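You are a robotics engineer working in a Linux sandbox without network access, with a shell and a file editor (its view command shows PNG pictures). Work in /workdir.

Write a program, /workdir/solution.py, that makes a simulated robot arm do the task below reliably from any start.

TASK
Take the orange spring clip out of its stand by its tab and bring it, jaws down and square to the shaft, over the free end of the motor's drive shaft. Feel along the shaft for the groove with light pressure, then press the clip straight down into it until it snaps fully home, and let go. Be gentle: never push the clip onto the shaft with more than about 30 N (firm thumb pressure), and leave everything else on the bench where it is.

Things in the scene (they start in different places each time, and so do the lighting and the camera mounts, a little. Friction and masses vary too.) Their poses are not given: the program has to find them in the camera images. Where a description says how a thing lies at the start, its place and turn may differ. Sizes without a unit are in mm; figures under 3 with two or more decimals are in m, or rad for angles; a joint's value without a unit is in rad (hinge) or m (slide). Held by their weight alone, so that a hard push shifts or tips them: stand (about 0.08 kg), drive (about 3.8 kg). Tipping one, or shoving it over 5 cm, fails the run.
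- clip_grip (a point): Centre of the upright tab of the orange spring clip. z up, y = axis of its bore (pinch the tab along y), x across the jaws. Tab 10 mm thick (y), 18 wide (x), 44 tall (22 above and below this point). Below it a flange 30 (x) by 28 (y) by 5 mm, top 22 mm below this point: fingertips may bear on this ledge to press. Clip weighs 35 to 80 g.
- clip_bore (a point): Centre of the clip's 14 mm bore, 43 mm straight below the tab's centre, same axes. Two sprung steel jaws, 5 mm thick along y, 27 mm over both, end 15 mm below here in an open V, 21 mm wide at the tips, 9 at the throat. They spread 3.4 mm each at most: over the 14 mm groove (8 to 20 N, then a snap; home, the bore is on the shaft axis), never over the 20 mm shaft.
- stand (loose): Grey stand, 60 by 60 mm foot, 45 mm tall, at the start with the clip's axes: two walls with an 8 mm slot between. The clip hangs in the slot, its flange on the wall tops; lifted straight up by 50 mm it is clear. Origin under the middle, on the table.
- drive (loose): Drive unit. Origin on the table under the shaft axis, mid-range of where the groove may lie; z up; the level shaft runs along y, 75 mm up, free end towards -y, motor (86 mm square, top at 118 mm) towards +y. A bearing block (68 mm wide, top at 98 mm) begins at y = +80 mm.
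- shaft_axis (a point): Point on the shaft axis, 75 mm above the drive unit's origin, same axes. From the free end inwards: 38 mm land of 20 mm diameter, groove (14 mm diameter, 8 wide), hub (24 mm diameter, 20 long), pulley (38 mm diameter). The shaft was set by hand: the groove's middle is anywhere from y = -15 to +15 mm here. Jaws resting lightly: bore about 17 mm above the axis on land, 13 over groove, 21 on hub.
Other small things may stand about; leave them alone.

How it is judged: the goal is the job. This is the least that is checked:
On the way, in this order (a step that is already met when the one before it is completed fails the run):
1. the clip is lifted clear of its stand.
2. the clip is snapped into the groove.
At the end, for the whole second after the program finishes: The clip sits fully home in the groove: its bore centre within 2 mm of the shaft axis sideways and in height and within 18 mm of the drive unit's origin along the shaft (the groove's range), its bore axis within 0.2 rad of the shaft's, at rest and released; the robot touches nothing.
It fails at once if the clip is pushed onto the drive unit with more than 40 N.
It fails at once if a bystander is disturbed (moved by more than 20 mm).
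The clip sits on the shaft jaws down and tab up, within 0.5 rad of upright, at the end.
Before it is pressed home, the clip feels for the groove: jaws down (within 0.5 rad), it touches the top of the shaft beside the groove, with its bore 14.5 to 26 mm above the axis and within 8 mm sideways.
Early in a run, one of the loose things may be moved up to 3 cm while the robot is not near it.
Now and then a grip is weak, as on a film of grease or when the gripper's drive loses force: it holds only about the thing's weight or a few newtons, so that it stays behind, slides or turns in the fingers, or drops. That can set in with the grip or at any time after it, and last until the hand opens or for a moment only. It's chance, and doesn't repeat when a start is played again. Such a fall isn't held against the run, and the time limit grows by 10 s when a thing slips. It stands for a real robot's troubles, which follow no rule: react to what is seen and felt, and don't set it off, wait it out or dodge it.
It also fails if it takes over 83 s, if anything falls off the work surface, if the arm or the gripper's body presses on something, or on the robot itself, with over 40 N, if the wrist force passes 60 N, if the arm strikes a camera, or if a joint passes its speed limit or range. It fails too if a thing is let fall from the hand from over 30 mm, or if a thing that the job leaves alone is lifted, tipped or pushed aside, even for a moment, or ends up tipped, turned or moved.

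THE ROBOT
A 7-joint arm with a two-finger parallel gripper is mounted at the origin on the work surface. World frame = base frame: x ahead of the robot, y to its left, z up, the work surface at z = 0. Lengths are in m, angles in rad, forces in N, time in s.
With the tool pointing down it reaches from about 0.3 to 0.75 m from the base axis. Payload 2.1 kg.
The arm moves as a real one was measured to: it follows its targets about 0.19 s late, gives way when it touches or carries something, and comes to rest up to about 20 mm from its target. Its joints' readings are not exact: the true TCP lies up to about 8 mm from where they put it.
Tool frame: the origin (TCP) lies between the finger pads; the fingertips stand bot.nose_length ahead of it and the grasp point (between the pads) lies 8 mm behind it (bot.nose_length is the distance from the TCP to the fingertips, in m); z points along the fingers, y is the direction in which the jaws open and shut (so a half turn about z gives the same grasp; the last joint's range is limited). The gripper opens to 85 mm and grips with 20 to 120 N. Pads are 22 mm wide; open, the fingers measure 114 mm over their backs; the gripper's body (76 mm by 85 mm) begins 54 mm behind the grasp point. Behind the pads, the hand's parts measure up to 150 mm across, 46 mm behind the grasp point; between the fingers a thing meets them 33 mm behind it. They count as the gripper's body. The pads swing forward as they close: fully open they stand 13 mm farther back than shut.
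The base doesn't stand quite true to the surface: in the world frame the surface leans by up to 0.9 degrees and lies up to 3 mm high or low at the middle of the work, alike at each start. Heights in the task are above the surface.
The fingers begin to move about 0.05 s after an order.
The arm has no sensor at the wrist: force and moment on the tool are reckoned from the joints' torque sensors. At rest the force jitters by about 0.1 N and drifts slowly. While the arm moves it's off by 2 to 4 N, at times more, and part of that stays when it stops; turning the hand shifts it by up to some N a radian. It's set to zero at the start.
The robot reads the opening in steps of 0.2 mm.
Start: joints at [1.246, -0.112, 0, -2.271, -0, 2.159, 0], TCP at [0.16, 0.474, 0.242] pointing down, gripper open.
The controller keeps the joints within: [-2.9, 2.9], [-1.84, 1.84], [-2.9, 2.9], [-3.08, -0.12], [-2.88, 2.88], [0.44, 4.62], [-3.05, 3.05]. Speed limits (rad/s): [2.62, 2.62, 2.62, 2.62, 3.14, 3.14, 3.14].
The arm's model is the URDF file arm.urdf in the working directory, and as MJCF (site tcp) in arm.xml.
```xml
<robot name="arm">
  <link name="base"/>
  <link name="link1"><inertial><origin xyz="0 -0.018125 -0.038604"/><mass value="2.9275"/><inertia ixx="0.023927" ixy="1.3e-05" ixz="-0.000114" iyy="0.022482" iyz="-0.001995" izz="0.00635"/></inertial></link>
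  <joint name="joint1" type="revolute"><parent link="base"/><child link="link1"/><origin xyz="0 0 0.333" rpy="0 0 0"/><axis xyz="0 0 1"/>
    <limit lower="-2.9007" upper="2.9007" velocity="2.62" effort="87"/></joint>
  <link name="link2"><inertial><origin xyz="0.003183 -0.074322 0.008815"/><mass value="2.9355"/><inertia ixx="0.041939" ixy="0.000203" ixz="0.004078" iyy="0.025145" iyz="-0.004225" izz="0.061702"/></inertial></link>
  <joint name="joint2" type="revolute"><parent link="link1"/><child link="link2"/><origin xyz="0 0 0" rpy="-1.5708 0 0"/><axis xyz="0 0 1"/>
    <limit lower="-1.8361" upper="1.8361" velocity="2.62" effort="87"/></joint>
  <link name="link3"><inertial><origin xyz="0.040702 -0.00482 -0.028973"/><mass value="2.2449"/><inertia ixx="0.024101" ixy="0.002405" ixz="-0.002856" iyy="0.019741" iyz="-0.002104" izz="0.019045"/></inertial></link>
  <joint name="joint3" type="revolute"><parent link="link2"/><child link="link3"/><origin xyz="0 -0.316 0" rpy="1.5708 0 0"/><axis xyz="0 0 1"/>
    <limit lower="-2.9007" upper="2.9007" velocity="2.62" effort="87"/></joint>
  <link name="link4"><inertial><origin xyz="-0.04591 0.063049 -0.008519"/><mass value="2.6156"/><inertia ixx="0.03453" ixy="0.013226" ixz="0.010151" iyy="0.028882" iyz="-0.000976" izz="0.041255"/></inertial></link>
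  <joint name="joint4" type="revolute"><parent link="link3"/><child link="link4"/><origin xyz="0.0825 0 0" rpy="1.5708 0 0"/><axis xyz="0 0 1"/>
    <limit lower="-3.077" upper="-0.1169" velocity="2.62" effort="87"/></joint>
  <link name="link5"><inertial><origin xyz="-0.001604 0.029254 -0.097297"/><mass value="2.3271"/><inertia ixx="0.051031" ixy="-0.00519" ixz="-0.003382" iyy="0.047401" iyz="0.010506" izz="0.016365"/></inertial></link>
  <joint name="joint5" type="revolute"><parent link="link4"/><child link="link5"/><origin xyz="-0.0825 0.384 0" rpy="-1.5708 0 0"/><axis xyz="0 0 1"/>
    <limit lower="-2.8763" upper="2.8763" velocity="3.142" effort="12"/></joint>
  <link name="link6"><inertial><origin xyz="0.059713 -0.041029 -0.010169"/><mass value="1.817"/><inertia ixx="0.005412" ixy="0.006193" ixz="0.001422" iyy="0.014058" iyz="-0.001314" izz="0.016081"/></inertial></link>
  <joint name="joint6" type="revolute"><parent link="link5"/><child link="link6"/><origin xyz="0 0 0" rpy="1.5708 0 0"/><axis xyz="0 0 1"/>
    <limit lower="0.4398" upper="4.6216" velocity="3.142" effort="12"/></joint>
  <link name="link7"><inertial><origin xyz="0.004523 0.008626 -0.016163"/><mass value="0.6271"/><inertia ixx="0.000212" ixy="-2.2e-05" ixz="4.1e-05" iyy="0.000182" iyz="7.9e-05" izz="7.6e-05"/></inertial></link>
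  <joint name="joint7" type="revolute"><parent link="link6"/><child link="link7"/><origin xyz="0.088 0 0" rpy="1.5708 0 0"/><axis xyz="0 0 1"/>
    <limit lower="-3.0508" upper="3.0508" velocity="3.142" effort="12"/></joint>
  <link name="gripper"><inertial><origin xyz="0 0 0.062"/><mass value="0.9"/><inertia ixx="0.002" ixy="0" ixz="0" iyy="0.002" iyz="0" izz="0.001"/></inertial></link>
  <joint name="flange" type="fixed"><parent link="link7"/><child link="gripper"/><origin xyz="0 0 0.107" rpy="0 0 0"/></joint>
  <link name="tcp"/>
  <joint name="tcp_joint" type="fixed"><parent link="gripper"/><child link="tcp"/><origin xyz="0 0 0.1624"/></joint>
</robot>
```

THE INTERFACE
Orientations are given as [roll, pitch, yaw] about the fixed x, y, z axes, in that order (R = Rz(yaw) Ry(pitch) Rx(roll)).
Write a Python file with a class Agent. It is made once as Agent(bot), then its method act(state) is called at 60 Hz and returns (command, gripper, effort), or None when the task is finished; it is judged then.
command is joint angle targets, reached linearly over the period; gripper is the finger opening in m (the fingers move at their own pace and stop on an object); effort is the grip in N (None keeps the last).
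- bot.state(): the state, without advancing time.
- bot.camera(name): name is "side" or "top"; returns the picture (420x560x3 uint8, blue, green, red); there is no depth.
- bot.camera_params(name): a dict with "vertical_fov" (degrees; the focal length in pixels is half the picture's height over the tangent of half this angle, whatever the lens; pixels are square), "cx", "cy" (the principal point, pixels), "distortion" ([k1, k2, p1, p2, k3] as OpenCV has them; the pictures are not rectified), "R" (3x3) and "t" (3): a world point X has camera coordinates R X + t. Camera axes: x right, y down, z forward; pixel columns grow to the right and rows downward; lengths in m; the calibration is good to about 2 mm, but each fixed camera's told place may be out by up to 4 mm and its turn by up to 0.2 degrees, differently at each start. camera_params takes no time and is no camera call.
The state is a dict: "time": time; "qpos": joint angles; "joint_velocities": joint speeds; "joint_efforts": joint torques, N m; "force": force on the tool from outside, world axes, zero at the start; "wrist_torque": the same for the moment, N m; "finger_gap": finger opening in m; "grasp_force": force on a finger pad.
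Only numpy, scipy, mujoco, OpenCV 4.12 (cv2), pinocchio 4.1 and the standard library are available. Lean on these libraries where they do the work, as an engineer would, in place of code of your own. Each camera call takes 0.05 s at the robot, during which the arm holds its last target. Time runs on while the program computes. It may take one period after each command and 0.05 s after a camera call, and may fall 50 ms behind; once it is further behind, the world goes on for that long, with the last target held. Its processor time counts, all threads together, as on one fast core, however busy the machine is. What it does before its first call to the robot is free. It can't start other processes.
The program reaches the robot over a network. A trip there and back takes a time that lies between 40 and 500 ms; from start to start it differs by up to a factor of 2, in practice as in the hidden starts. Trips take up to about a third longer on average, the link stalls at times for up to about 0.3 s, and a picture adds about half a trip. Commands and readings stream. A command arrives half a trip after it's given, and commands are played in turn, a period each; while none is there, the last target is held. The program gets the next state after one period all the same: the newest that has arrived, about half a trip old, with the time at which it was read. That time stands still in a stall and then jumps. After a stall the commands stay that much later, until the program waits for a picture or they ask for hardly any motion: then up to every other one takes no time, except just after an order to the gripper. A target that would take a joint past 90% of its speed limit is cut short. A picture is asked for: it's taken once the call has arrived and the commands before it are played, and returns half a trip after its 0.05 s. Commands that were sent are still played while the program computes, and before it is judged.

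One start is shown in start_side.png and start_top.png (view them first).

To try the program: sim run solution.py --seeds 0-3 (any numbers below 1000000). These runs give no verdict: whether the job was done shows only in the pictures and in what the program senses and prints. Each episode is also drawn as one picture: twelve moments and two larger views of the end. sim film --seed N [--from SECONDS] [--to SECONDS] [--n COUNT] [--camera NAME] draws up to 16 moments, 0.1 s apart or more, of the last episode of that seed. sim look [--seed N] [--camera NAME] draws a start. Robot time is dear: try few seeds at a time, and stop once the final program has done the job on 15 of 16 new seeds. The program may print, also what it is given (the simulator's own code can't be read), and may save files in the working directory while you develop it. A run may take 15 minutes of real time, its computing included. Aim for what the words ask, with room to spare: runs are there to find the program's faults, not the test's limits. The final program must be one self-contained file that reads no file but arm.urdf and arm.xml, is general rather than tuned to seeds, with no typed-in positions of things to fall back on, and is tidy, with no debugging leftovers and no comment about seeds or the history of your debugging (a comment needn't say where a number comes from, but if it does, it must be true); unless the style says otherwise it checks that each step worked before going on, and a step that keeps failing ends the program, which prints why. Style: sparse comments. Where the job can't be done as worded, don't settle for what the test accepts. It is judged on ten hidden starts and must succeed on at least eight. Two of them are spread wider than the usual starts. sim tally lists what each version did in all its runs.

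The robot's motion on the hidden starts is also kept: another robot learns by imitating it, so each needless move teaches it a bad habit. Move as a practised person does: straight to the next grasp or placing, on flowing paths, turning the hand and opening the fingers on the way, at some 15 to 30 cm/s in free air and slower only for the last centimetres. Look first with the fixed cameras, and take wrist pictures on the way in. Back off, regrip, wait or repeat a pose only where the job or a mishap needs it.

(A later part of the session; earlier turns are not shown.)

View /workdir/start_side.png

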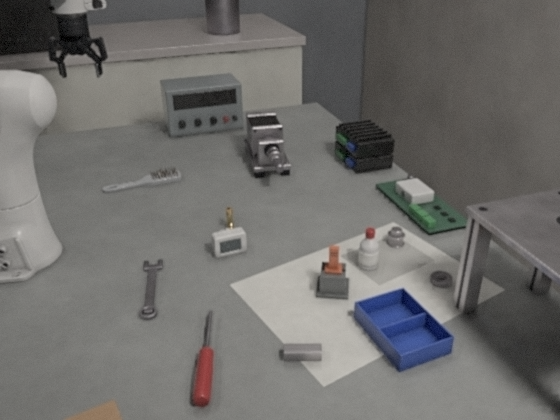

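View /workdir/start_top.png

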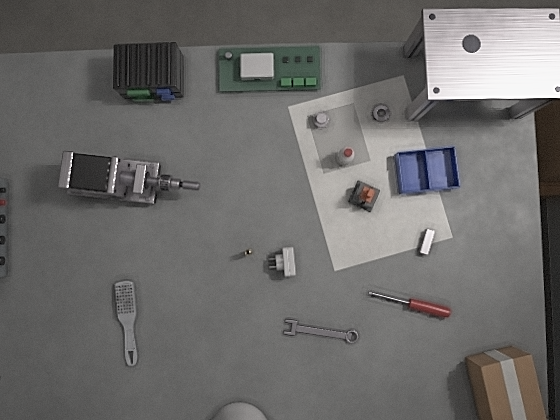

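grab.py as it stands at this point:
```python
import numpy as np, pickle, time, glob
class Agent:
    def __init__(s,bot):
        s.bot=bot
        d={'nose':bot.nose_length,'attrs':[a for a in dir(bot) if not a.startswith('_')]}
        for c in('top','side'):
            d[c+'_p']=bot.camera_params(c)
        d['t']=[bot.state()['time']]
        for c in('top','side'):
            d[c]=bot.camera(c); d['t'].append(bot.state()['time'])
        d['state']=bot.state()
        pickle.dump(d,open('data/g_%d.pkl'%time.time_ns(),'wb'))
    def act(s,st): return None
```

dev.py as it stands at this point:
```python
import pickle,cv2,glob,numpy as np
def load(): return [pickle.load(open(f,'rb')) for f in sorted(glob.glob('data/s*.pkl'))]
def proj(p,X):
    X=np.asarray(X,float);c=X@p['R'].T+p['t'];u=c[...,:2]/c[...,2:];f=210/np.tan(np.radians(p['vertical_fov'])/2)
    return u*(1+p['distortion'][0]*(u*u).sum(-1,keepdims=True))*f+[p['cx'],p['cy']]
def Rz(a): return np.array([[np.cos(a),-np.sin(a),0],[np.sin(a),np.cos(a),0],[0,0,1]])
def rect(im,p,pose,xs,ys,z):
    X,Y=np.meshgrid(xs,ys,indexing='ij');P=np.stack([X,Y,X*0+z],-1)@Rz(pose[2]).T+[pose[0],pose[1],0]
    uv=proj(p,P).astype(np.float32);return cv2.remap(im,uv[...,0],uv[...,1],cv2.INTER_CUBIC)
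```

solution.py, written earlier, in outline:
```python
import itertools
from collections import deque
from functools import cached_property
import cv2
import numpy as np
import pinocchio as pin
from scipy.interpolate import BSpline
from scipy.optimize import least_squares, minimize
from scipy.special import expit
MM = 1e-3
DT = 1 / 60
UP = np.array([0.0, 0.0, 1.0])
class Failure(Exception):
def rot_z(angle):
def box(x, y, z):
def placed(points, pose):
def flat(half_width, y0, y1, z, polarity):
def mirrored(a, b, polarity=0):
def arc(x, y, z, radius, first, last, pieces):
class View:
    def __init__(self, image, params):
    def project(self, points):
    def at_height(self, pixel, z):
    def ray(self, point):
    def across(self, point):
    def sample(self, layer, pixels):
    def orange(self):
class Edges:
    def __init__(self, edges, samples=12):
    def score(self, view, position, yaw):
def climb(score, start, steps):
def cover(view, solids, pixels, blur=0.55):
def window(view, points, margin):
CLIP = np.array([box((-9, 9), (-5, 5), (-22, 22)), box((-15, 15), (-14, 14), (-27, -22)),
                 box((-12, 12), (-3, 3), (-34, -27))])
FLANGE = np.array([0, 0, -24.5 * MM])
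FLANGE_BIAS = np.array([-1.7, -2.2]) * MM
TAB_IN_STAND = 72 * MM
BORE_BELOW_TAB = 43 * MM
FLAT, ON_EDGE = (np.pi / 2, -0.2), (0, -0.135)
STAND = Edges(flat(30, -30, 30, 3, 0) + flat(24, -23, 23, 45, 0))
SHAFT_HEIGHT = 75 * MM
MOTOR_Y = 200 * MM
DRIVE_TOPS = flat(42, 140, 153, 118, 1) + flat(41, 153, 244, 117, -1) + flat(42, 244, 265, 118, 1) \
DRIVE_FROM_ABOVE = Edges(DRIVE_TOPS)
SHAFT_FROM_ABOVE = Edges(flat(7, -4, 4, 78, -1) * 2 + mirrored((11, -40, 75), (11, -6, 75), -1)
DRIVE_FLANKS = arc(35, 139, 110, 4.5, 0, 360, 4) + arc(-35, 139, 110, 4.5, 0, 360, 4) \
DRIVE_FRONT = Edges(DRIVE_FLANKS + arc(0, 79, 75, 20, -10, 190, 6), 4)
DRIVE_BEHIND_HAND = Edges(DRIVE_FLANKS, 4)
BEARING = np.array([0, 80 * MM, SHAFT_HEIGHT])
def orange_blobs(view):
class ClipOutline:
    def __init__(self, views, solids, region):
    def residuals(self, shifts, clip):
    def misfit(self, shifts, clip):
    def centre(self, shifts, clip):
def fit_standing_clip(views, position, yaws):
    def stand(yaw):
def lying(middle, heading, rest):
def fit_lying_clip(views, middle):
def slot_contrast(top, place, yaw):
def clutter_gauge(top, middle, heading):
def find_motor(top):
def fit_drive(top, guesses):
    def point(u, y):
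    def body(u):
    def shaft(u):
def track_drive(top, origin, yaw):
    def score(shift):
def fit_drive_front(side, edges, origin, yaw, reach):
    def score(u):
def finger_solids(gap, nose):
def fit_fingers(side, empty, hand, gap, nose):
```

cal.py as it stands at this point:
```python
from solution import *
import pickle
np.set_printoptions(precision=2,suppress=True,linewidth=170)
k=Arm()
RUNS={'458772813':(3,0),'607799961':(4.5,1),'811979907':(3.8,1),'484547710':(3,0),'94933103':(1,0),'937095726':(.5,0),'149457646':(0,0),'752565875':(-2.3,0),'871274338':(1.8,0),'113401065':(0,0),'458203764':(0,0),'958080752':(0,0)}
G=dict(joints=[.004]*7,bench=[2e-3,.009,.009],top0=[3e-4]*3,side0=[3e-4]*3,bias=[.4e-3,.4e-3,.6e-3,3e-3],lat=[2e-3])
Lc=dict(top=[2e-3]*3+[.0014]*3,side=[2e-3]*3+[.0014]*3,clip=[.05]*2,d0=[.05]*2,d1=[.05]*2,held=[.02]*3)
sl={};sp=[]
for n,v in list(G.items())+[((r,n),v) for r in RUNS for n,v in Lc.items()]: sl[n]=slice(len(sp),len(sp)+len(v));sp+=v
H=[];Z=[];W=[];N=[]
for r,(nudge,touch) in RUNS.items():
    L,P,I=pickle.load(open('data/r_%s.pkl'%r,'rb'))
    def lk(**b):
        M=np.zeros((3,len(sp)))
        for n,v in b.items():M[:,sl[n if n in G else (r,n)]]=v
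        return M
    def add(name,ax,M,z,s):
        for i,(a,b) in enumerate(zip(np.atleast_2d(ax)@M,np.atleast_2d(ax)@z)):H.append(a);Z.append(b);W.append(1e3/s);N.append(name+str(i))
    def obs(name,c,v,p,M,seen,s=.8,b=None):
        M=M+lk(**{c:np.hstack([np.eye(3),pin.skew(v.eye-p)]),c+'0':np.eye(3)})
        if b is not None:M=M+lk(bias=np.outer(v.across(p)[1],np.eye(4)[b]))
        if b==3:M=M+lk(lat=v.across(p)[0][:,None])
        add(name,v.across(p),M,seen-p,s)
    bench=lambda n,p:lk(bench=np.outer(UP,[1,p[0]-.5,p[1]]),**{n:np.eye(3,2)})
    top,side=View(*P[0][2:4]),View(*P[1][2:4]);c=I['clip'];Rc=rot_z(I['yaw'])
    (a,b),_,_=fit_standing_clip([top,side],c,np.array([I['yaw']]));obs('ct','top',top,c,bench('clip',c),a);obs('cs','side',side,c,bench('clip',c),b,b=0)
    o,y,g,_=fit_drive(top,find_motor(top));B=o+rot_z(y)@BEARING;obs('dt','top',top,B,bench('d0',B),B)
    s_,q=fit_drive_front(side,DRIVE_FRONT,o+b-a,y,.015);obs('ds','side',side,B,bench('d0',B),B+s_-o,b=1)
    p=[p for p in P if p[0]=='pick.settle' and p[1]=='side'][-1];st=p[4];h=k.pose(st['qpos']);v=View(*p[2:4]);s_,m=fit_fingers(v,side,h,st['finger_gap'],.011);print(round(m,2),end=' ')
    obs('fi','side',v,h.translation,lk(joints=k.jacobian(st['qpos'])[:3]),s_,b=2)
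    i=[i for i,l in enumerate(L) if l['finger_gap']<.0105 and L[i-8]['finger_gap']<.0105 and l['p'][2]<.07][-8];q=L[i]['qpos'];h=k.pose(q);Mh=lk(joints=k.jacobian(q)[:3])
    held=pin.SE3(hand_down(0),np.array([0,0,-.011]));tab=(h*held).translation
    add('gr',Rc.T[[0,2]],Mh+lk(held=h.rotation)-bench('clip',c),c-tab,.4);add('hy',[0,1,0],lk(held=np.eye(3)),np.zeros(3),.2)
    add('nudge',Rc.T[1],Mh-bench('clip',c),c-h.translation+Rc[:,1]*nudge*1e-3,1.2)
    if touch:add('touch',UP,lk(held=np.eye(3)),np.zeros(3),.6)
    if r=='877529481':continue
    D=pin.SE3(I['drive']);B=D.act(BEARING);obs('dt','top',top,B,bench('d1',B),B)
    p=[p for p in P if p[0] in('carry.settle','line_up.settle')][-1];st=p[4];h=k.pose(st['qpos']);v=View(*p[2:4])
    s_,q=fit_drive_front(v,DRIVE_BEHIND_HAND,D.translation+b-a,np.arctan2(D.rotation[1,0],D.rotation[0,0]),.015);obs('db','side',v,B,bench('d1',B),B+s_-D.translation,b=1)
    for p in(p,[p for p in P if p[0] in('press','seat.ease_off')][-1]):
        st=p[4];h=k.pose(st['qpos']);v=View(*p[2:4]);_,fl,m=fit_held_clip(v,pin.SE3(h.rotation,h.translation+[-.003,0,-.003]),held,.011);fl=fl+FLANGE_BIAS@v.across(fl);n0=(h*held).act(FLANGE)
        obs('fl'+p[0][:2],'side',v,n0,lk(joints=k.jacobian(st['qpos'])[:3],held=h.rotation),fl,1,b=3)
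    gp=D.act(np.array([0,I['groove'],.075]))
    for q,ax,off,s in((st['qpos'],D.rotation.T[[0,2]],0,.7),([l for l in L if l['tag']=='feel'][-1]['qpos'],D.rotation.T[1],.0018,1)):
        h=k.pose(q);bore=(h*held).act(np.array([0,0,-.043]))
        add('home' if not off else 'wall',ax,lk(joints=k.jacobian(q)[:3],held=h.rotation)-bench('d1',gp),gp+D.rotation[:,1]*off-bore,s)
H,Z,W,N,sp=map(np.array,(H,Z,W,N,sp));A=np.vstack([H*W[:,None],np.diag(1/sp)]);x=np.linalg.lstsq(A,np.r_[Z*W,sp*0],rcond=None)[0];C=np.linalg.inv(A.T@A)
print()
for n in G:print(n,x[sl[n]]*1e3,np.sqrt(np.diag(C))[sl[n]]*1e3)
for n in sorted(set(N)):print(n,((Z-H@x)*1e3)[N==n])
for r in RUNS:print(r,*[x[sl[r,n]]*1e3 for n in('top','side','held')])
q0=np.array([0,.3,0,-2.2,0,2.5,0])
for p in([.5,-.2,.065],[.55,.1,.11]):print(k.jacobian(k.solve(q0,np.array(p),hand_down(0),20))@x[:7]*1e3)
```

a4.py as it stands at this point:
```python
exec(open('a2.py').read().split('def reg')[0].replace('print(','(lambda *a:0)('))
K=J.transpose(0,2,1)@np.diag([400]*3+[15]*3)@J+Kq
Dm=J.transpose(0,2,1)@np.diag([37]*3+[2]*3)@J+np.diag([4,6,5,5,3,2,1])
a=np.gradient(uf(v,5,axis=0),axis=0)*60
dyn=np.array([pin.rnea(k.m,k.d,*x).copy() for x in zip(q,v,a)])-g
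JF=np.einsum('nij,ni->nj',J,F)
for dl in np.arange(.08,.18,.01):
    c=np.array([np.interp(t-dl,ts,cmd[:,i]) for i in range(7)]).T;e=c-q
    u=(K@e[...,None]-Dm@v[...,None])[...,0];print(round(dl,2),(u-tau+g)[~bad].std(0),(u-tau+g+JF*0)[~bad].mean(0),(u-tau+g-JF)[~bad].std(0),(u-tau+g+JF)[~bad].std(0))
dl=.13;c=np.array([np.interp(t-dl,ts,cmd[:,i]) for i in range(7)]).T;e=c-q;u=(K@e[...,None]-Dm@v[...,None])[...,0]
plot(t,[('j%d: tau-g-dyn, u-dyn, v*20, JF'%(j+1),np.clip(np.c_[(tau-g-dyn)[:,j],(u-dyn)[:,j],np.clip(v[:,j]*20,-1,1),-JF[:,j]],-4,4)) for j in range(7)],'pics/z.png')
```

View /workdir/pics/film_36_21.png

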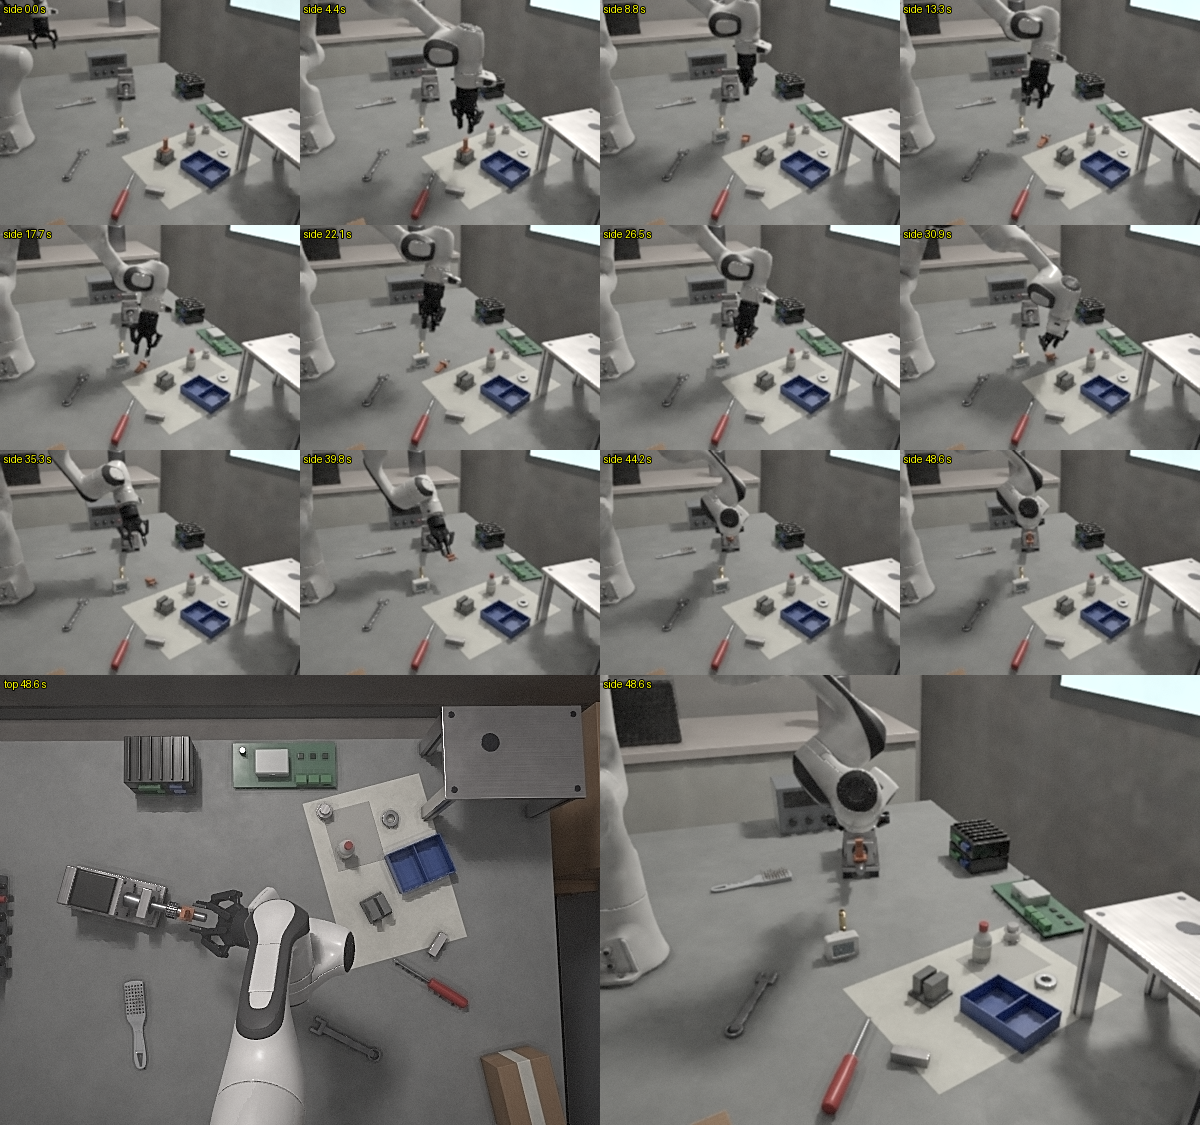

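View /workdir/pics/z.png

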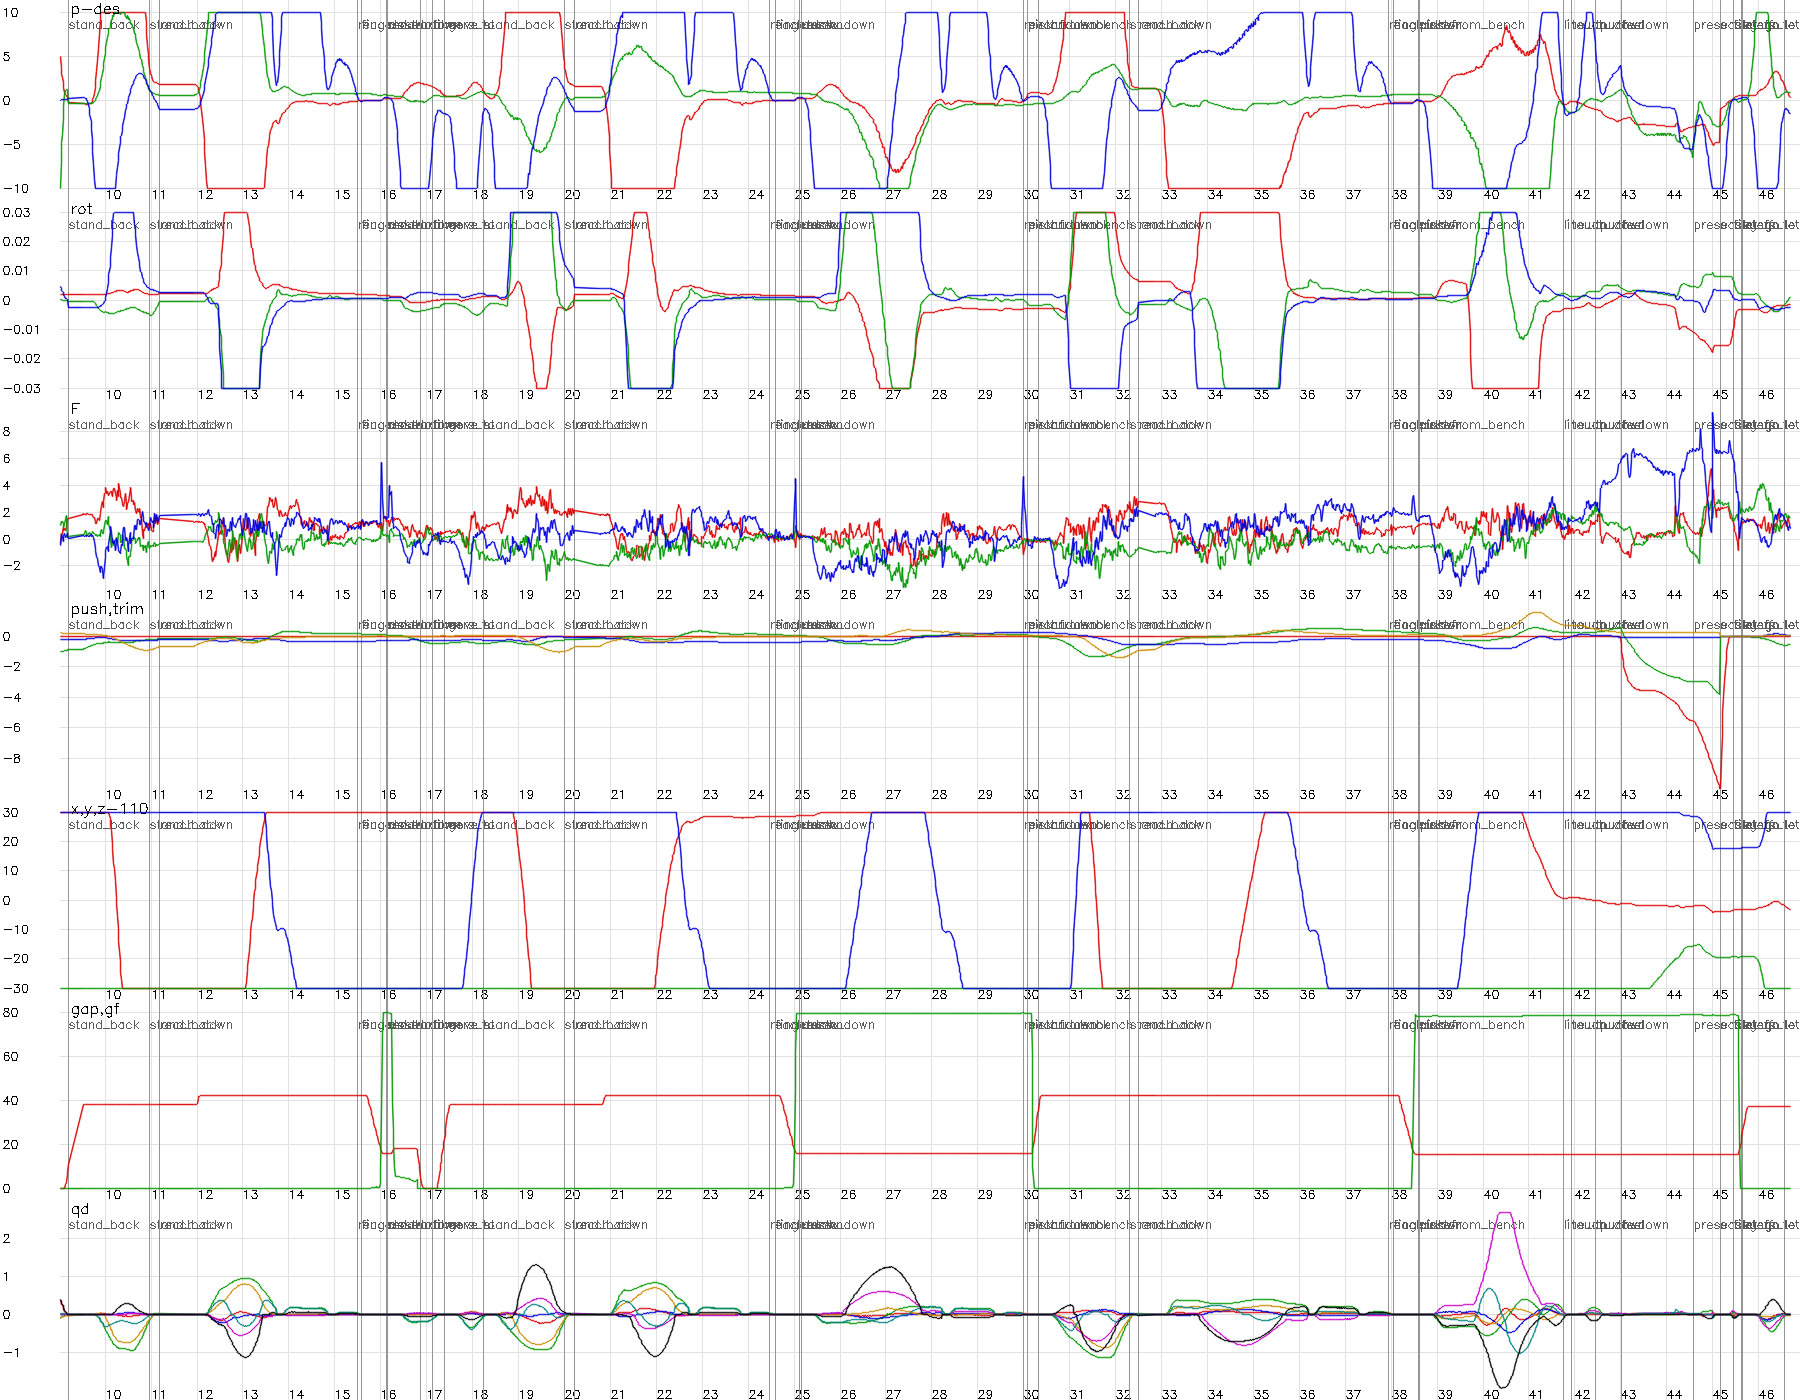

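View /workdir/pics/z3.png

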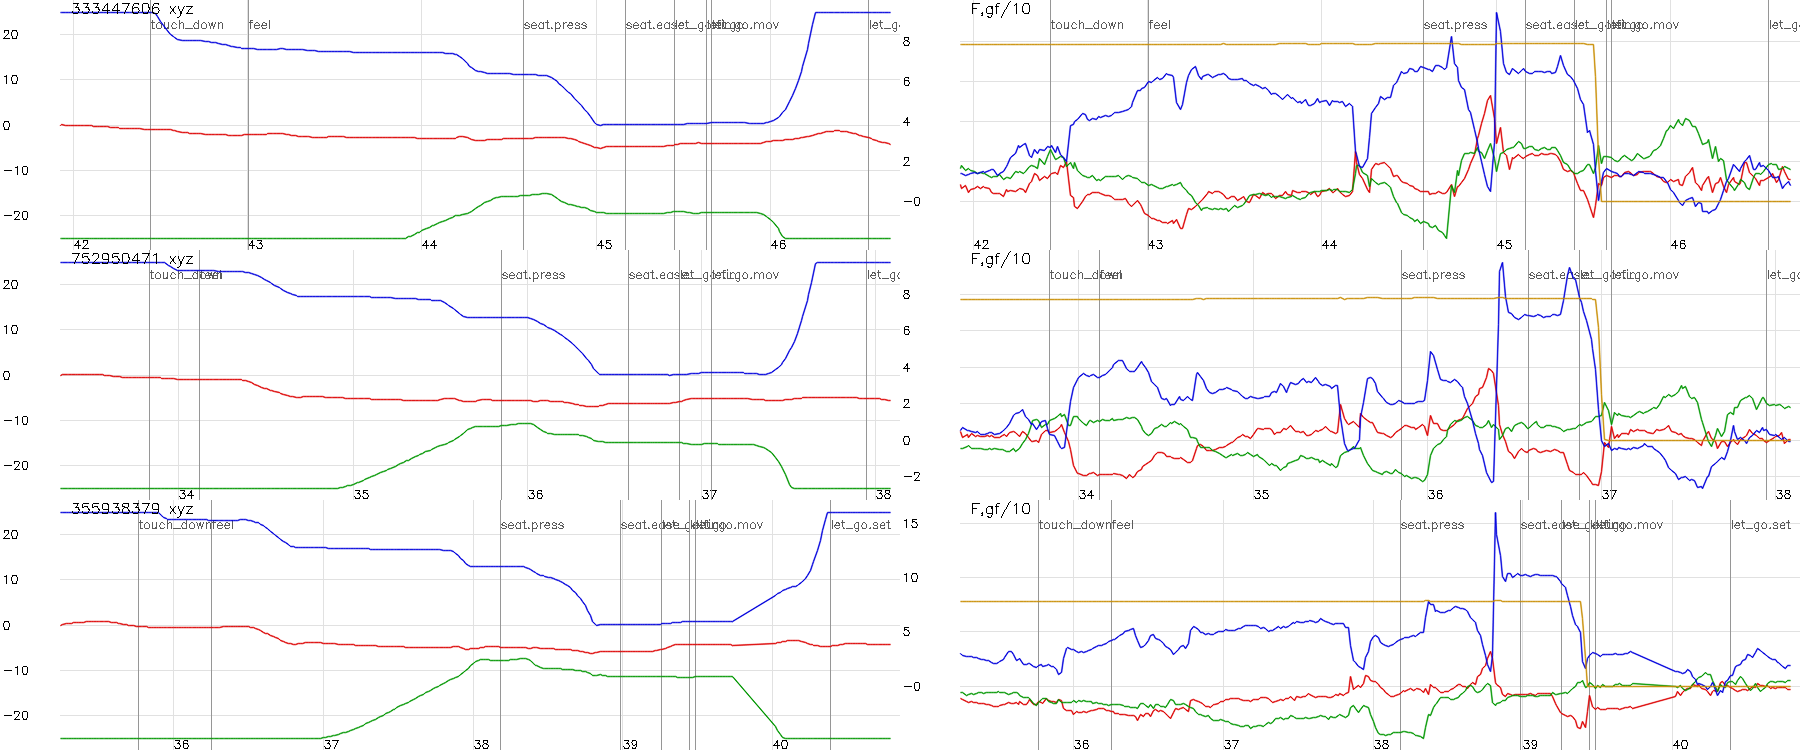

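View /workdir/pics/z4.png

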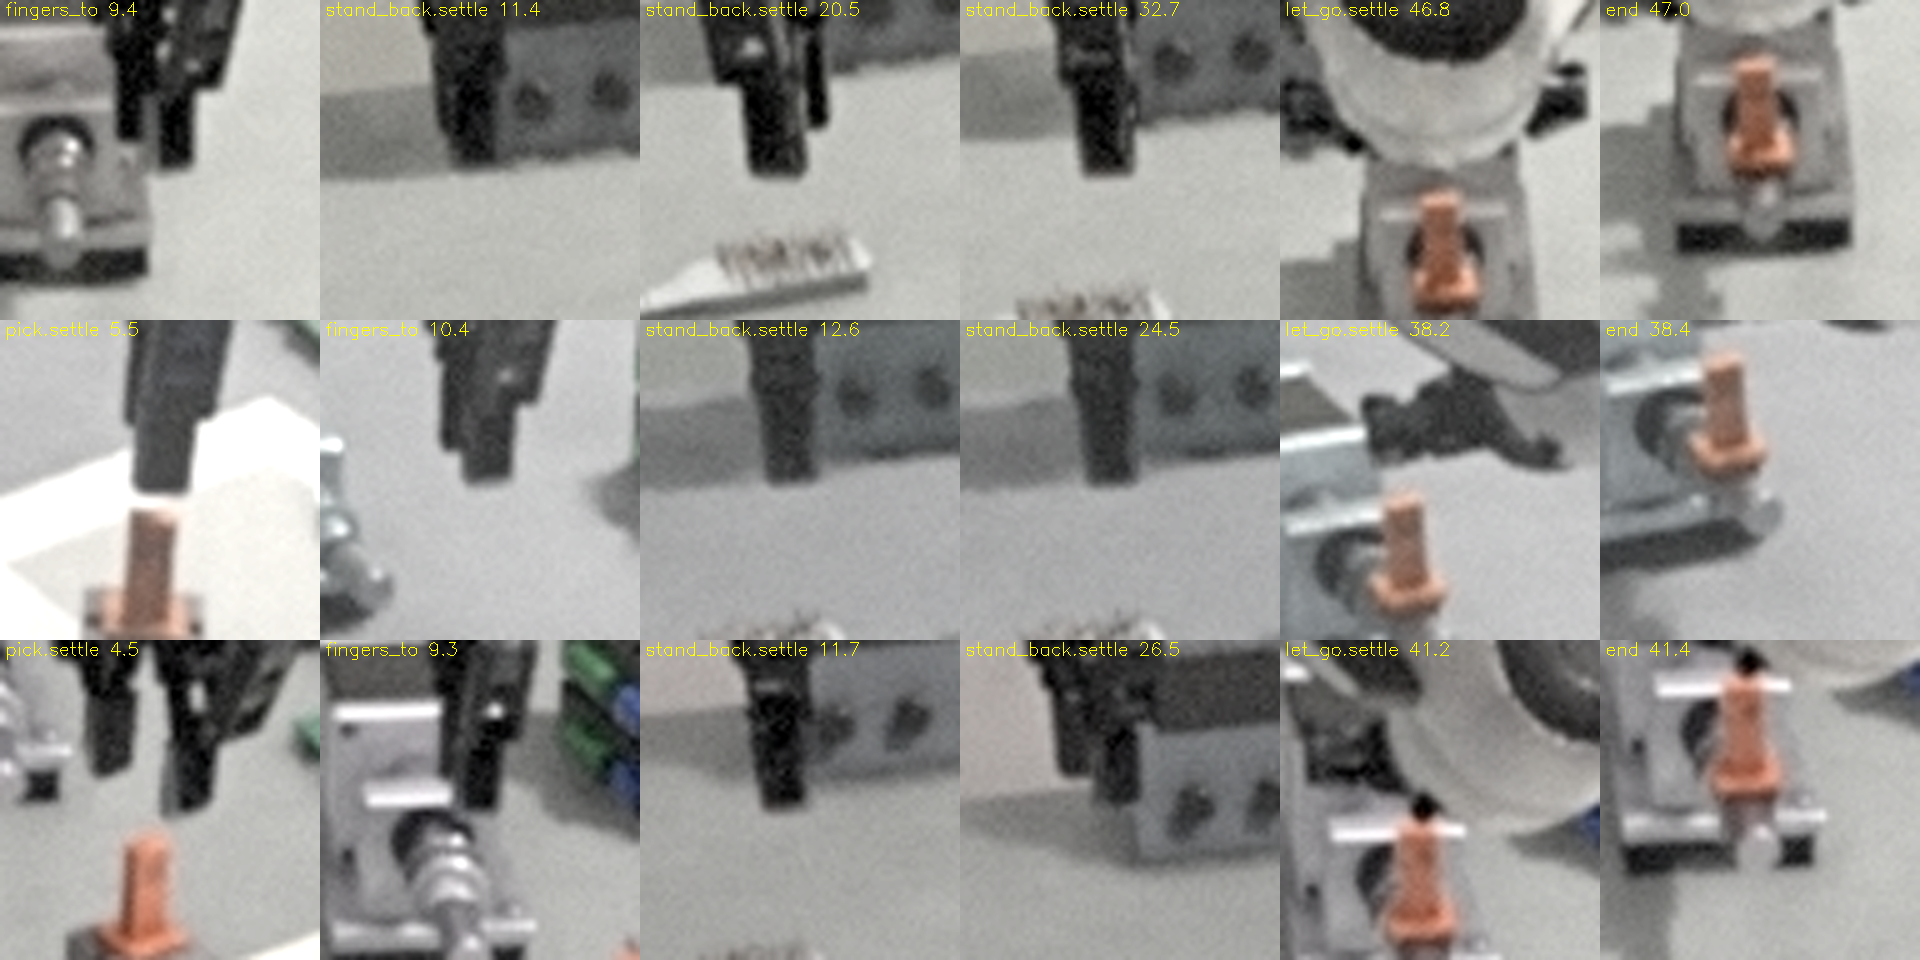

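```bash
cd /workdir; python - <<'E'
s=open('cal.py').read()
s=s.replace("'958080752':(0,0)}","'958080752':(0,0),'333447606':(None,0),'752950471':(None,0),'355938379':(None,0)}")
s=s.replace("    p=[p for p in P if p[0]=='pick.settle'","""    if nudge is None:
        D=pin.SE3(I['drive']);B=D.act(BEARING);obs('dt','top',top,B,bench('d1',B),B);gp=D.act(np.array([0,I['groove'],.075]))
        v=View(*P[-2][2:4]);a_=Agent(type('B',(),dict(nose_length=.011)));tab=gp+.043*UP;s_=a_.upright_clip_near(v,tab,np.arctan2(D.rotation[1,0],D.rotation[0,0]))[0]
        add('tab',v.across(tab)[0],bench('d1',tab)+lk(side=np.hstack([np.eye(3),pin.skew(v.eye-tab)])),s_-tab,1.5)
        q=[l for l in L if l['tag']=='feel'][-1]['qpos'];h=k.pose(q);Jq=k.jacobian(q);Jp=Jq[:3]-pin.skew(gp-h.translation)@Jq[3:];ax=h.rotation[:,1]*np.sign(h.rotation[:,1]@D.rotation[:,0])
        add('lean',ax,lk(joints=Jp)-bench('d1',gp),gp-h.translation,.8);continue
    p=[p for p in P if p[0]=='pick.settle'""")
open('cal.py','w').write(s)
E
python cal.py | egrep  '^(joints|bench|bias|lat|lean|tab|home|wall|nudge|fi|\[|333|7529|3559)'; rm -f data/g_*; sim run grab.py --seeds 100-131 | tail -1
cat > t8.py <<'E'
import solution as S
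from solution import *
import pickle,glob
from dev import rect
np.set_printoptions(precision=2,suppress=True,linewidth=170)
class B: nose_length=.011
out=[]
for f in sorted(glob.glob('data/g_*')):
    d=pickle.load(open(f,'rb'));a=Agent(B());top=View(d['top'],d['top_p']);side=View(d['side'],d['side_p'])
    ok=a.find_clip(top,side),a.find_drive(top,side)
    if not all(ok):print(f,ok);continue
    o,y,g,q=fit_drive(top,find_motor(top));print(a.clip_point[:2],round(a.clip_yaw,2),round(slot_contrast(top,a.clip_point,a.clip_yaw),2),round(fit_standing_clip([top,side],a.clip_point,np.array([a.clip_yaw]))[2],2),a.recheck_clip(side),o[:2],round(y,2),round(g*1e3),np.array(q),round(fit_drive_front(side,DRIVE_FRONT,o,y,.018)[1],2))
    im=rect(d['top'],d['top_p'],(o[0],o[1],y),np.arange(-.04,.04,.0006),np.arange(-.07,.15,.0006),.075);im[67,::6]=(0,255,255);im[::6,117+int(round(g/.0006))]=(0,255,255)
    xs=np.arange(-.04,.04,.0006);out.append(np.hstack([im,rect(d['top'],d['top_p'],(*a.clip_point[:2],a.clip_yaw),xs,xs,.045)]))
out+=[out[0]*0]*(-len(out)%4)
cv2.imwrite('pics/z.png',cv2.convertScaleAbs(np.vstack([np.hstack(out[i:i+4]) for i in range(0,len(out),4)]),alpha=1.4))
E
python t8.py
```

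View /workdir/pics/z.png

```text
joints [-0.32  3.88  1.44 -2.28  8.06 -3.82 -1.2 ] [2.89 1.7  2.71 2.12 3.38 3.22 3.97]
bench [-1.13  8.22 -4.82] [0.62 2.33 0.73]
bias [-0.13 -0.27  0.83 -2.38] [0.31 0.31 0.4  0.39]
lat [-1.42] [0.31]
fi0 [-0.07  0.18 -0.3   0.06 -0.4   0.14  0.69  0.17 -0.4  -0.17  0.08  0.29]
fi1 [-0.41  0.38 -0.01 -0.17 -0.88  0.7  -0.31  0.5  -0.19 -0.31  2.    0.19]
home0 [ 1.76 -0.77  0.23 -0.44  0.24  0.14  1.55  1.27  0.28 -0.65  0.18  1.23]
home1 [ 1.37 -0.04 -0.24  0.35  1.   -0.25 -0.3   0.04 -0.25 -0.25 -0.2  -0.08]
lean0 [0.19 0.51 0.31]
nudge0 [ 2.31  2.75  1.01  0.95  1.87 -0.77 -1.77 -0.66  0.02 -0.51  0.03  0.48]
tab0 [-1.5  -2.09 -1.87]
wall0 [ 0.16  0.17  0.01  0.06  0.81  0.34 -0.05 -0.4   0.01  0.77 -0.01 -0.71]
333447606 [ 2.36  1.58 -0.58  0.92 -1.3  -0.1 ] [-1.23 -1.88 -2.6  -1.14  0.69  0.17] [-0. -0.  0.]
752950471 [ 2.15  0.22  0.04  0.27 -1.17 -1.02] [ 1.    0.06  1.03  0.07 -0.61  0.09] [-0. -0. -0.]
355938379 [ 2.67 -0.1   0.3  -0.   -1.56 -0.35] [-0.84 -0.34 -1.11 -0.73  0.4   0.43] [-0. -0.  0.]
[-2.6   2.42 -3.26  8.19  7.47 -4.49]
[-3.28  0.98 -3.42  3.71 10.82 -3.86]
32 run
[ 0.55 -0.19] 0.2 0.45 0.12 True [0.61 0.03] 0.22 -11 [2.41 2.37] 2.5
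[ 0.55 -0.24] 0.5 0.33 0.06 True [ 0.44 -0.04] -0.12 -6 [2.53 2.01] 2.16
[ 0.52 -0.2 ] 0.2 0.35 0.05 True [0.52 0.16] -0.28 -13 [2.38 1.99] 2.34
[ 0.62 -0.31] 0.48 0.63 0.08 True [ 0.53 -0.06] 0.05 6 [2.34 2.51] 2.06
[ 0.43 -0.17] -0.02 0.39 0.06 True [0.51 0.12] 0.0 4 [2.57 2.3 ] 2.22
[ 0.58 -0.27] -0.34 0.54 0.07 True [0.48 0.08] 0.14 2 [2.26 1.88] 2.3
[ 0.56 -0.13] -0.18 0.82 0.05 True [0.61 0.05] -0.02 -15 [3.06 2.52] 2.15
[ 0.57 -0.32] 0.12 0.61 0.08 True [0.52 0.05] -0.22 5 [2.62 2.27] 2.41
[ 0.36 -0.31] -0.06 0.49 0.05 True [0.48 0.07] -0.09 8 [2.68 1.95] 2.37
[ 0.56 -0.1 ] 0.1 0.6 0.07 True [0.44 0.15] -0.1 -1 [2.57 2.6 ] 2.57
[ 0.53 -0.29] -0.26 0.74 0.1 True [ 0.58 -0.06] 0.1 -9 [2.43 2.63] 2.44
[ 0.49 -0.19] -0.36 0.64 0.08 True [0.64 0.16] 0.01 10 [2.64 2.49] 2.2
[ 0.54 -0.29] -0.2 0.53 0.13 True [0.48 0.19] -0.29 15 [2.32 2.12] 2.25
[ 0.56 -0.28] -0.44 0.37 0.06 True [0.49 0.09] 0.07 2 [2.2  1.99] 2.32
[ 0.69 -0.16] 0.4 0.39 0.07 True [0.45 0.09] 0.12 -3 [2.55 2.15] 2.17
[ 0.41 -0.27] -0.28 0.32 0.08 True [ 0.62 -0.01] 0.2 14 [2.52 2.4 ] 2.03
[ 0.52 -0.27] -0.2 0.22 0.07 True [0.45 0.13] 0.27 0 [2.84 1.82] 2.26
[ 0.56 -0.3 ] -0.04 0.41 0.09 True [0.62 0.09] -0.16 -1 [2.49 2.22] 2.32
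[ 0.56 -0.26] 0.04 0.67 0.06 True [ 0.59 -0.  ] -0.21 -8 [2.43 2.39] 2.54
[ 0.54 -0.09] -0.36 0.55 0.08 True [0.66 0.1 ] -0.08 0 [2.47 2.4 ] 1.81
[ 0.59 -0.36] 0.48 0.59 0.06 True [0.62 0.02] 0.1 -3 [2.5 2.5] 2.26
[ 0.59 -0.3 ] -0.3 0.26 0.08 True [0.57 0.1 ] 0.05 -2 [2.3  1.79] 2.16
[ 0.58 -0.25] 0.32 0.41 0.07 True [0.47 0.03] -0.19 9 [2.64 2.23] 2.49
[ 0.59 -0.29] 0.42 0.26 0.03 True [ 0.65 -0.08] -0.17 -11 [2.79 2.1 ] 2.12
[ 0.57 -0.33] -0.08 0.53 0.09 True [0.56 0.18] 0.15 -3 [2.4  2.19] 2.22
[ 0.56 -0.12] -0.16 0.59 0.04 True [0.54 0.15] -0.18 12 [2.77 1.46] 2.28
[ 0.55 -0.15] 0.06 0.47 0.05 True [0.42 0.09] 0.3 11 [2.69 2.25] 2.2
[ 0.45 -0.2 ] -0.02 0.38 0.09 True [0.47 0.08] -0.05 12 [2.55 2.42] 2.35
[ 0.59 -0.21] -0.26 0.39 0.07 True [0.52 0.04] 0.25 5 [2.38 2.17] 2.19
[ 0.6  -0.09] 0.44 0.48 0.06 True [0.45 0.12] 0.24 -7 [2.5  2.59] 2.05
[ 0.63 -0.25] 0.16 0.52 0.08 True [0.65 0.08] -0.05 -8 [2.96 1.81] 1.97
[ 0.52 -0.24] 0.14 0.54 0.07 True [0.61 0.15] -0.21 14 [2.47 2.49] 2.16
```

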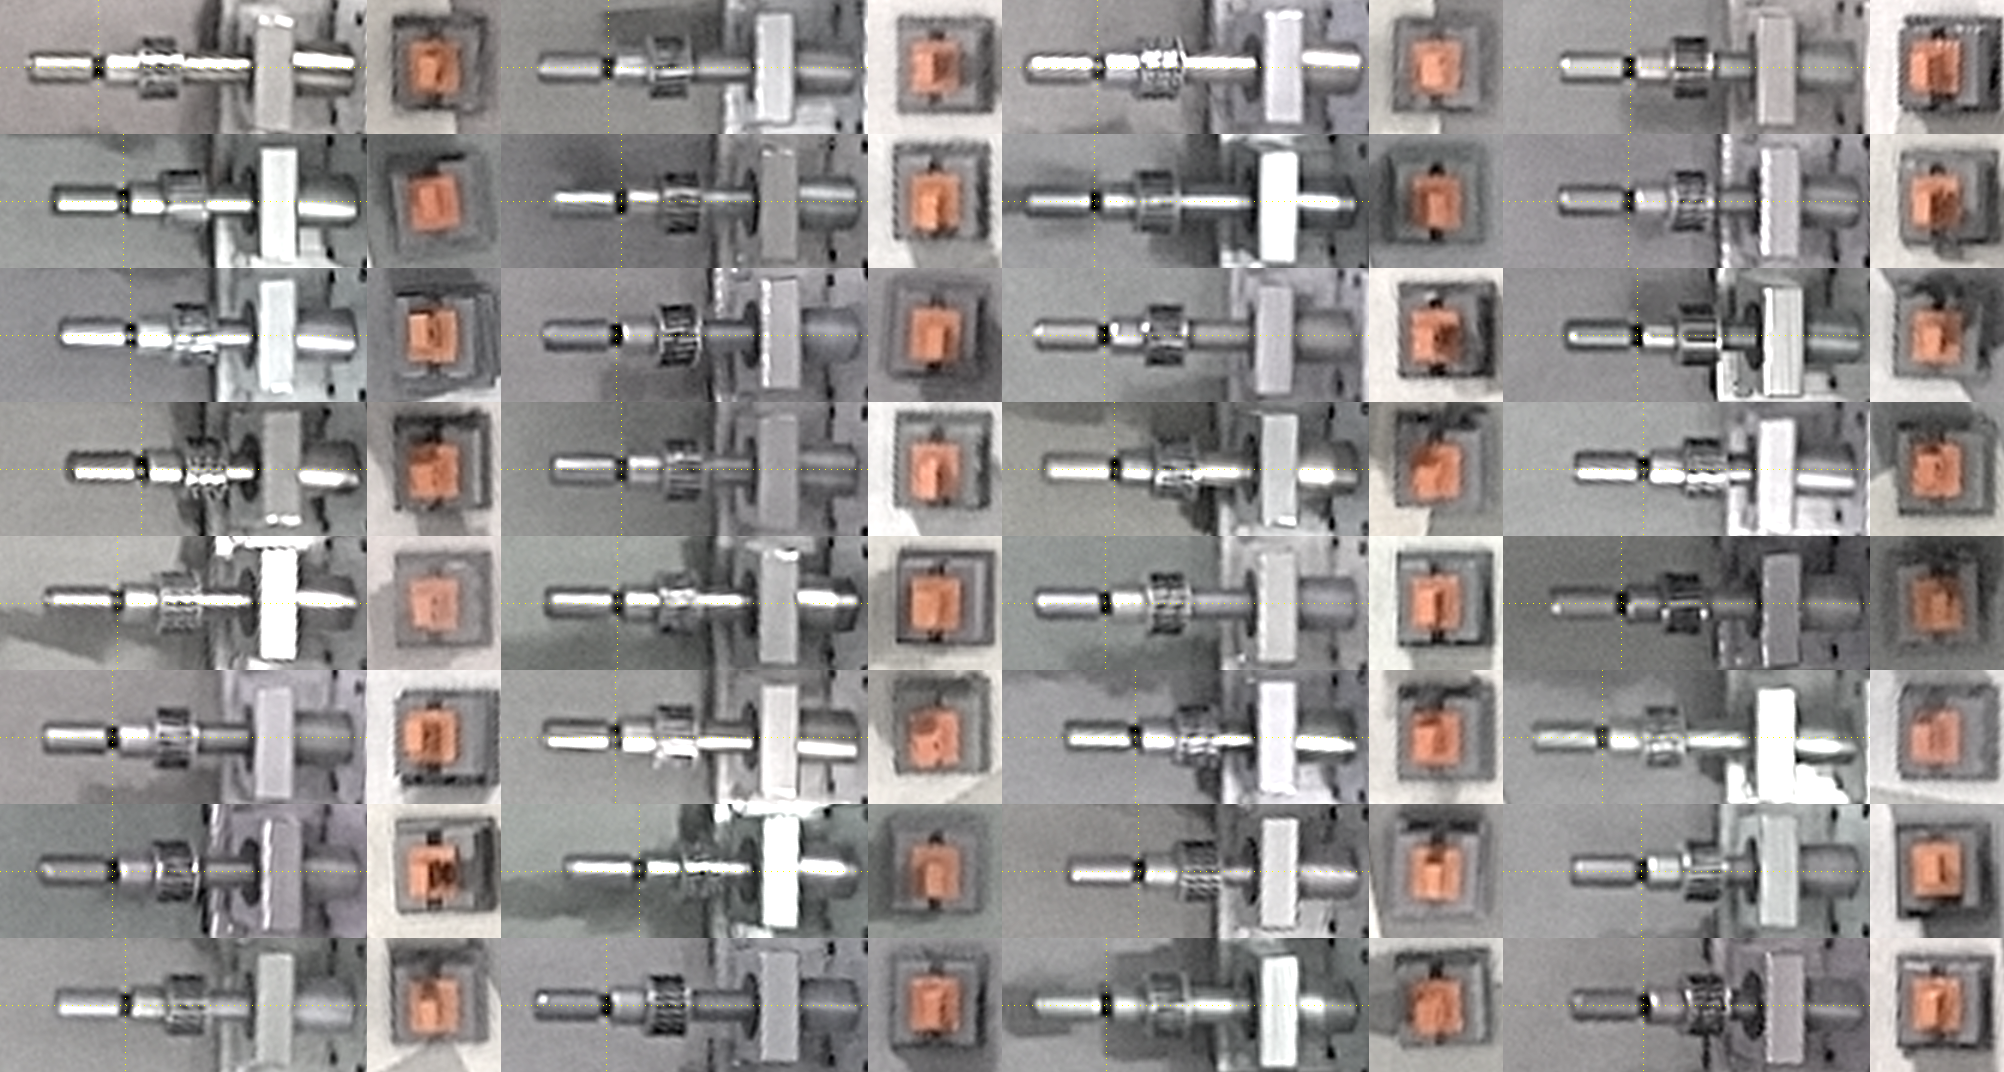

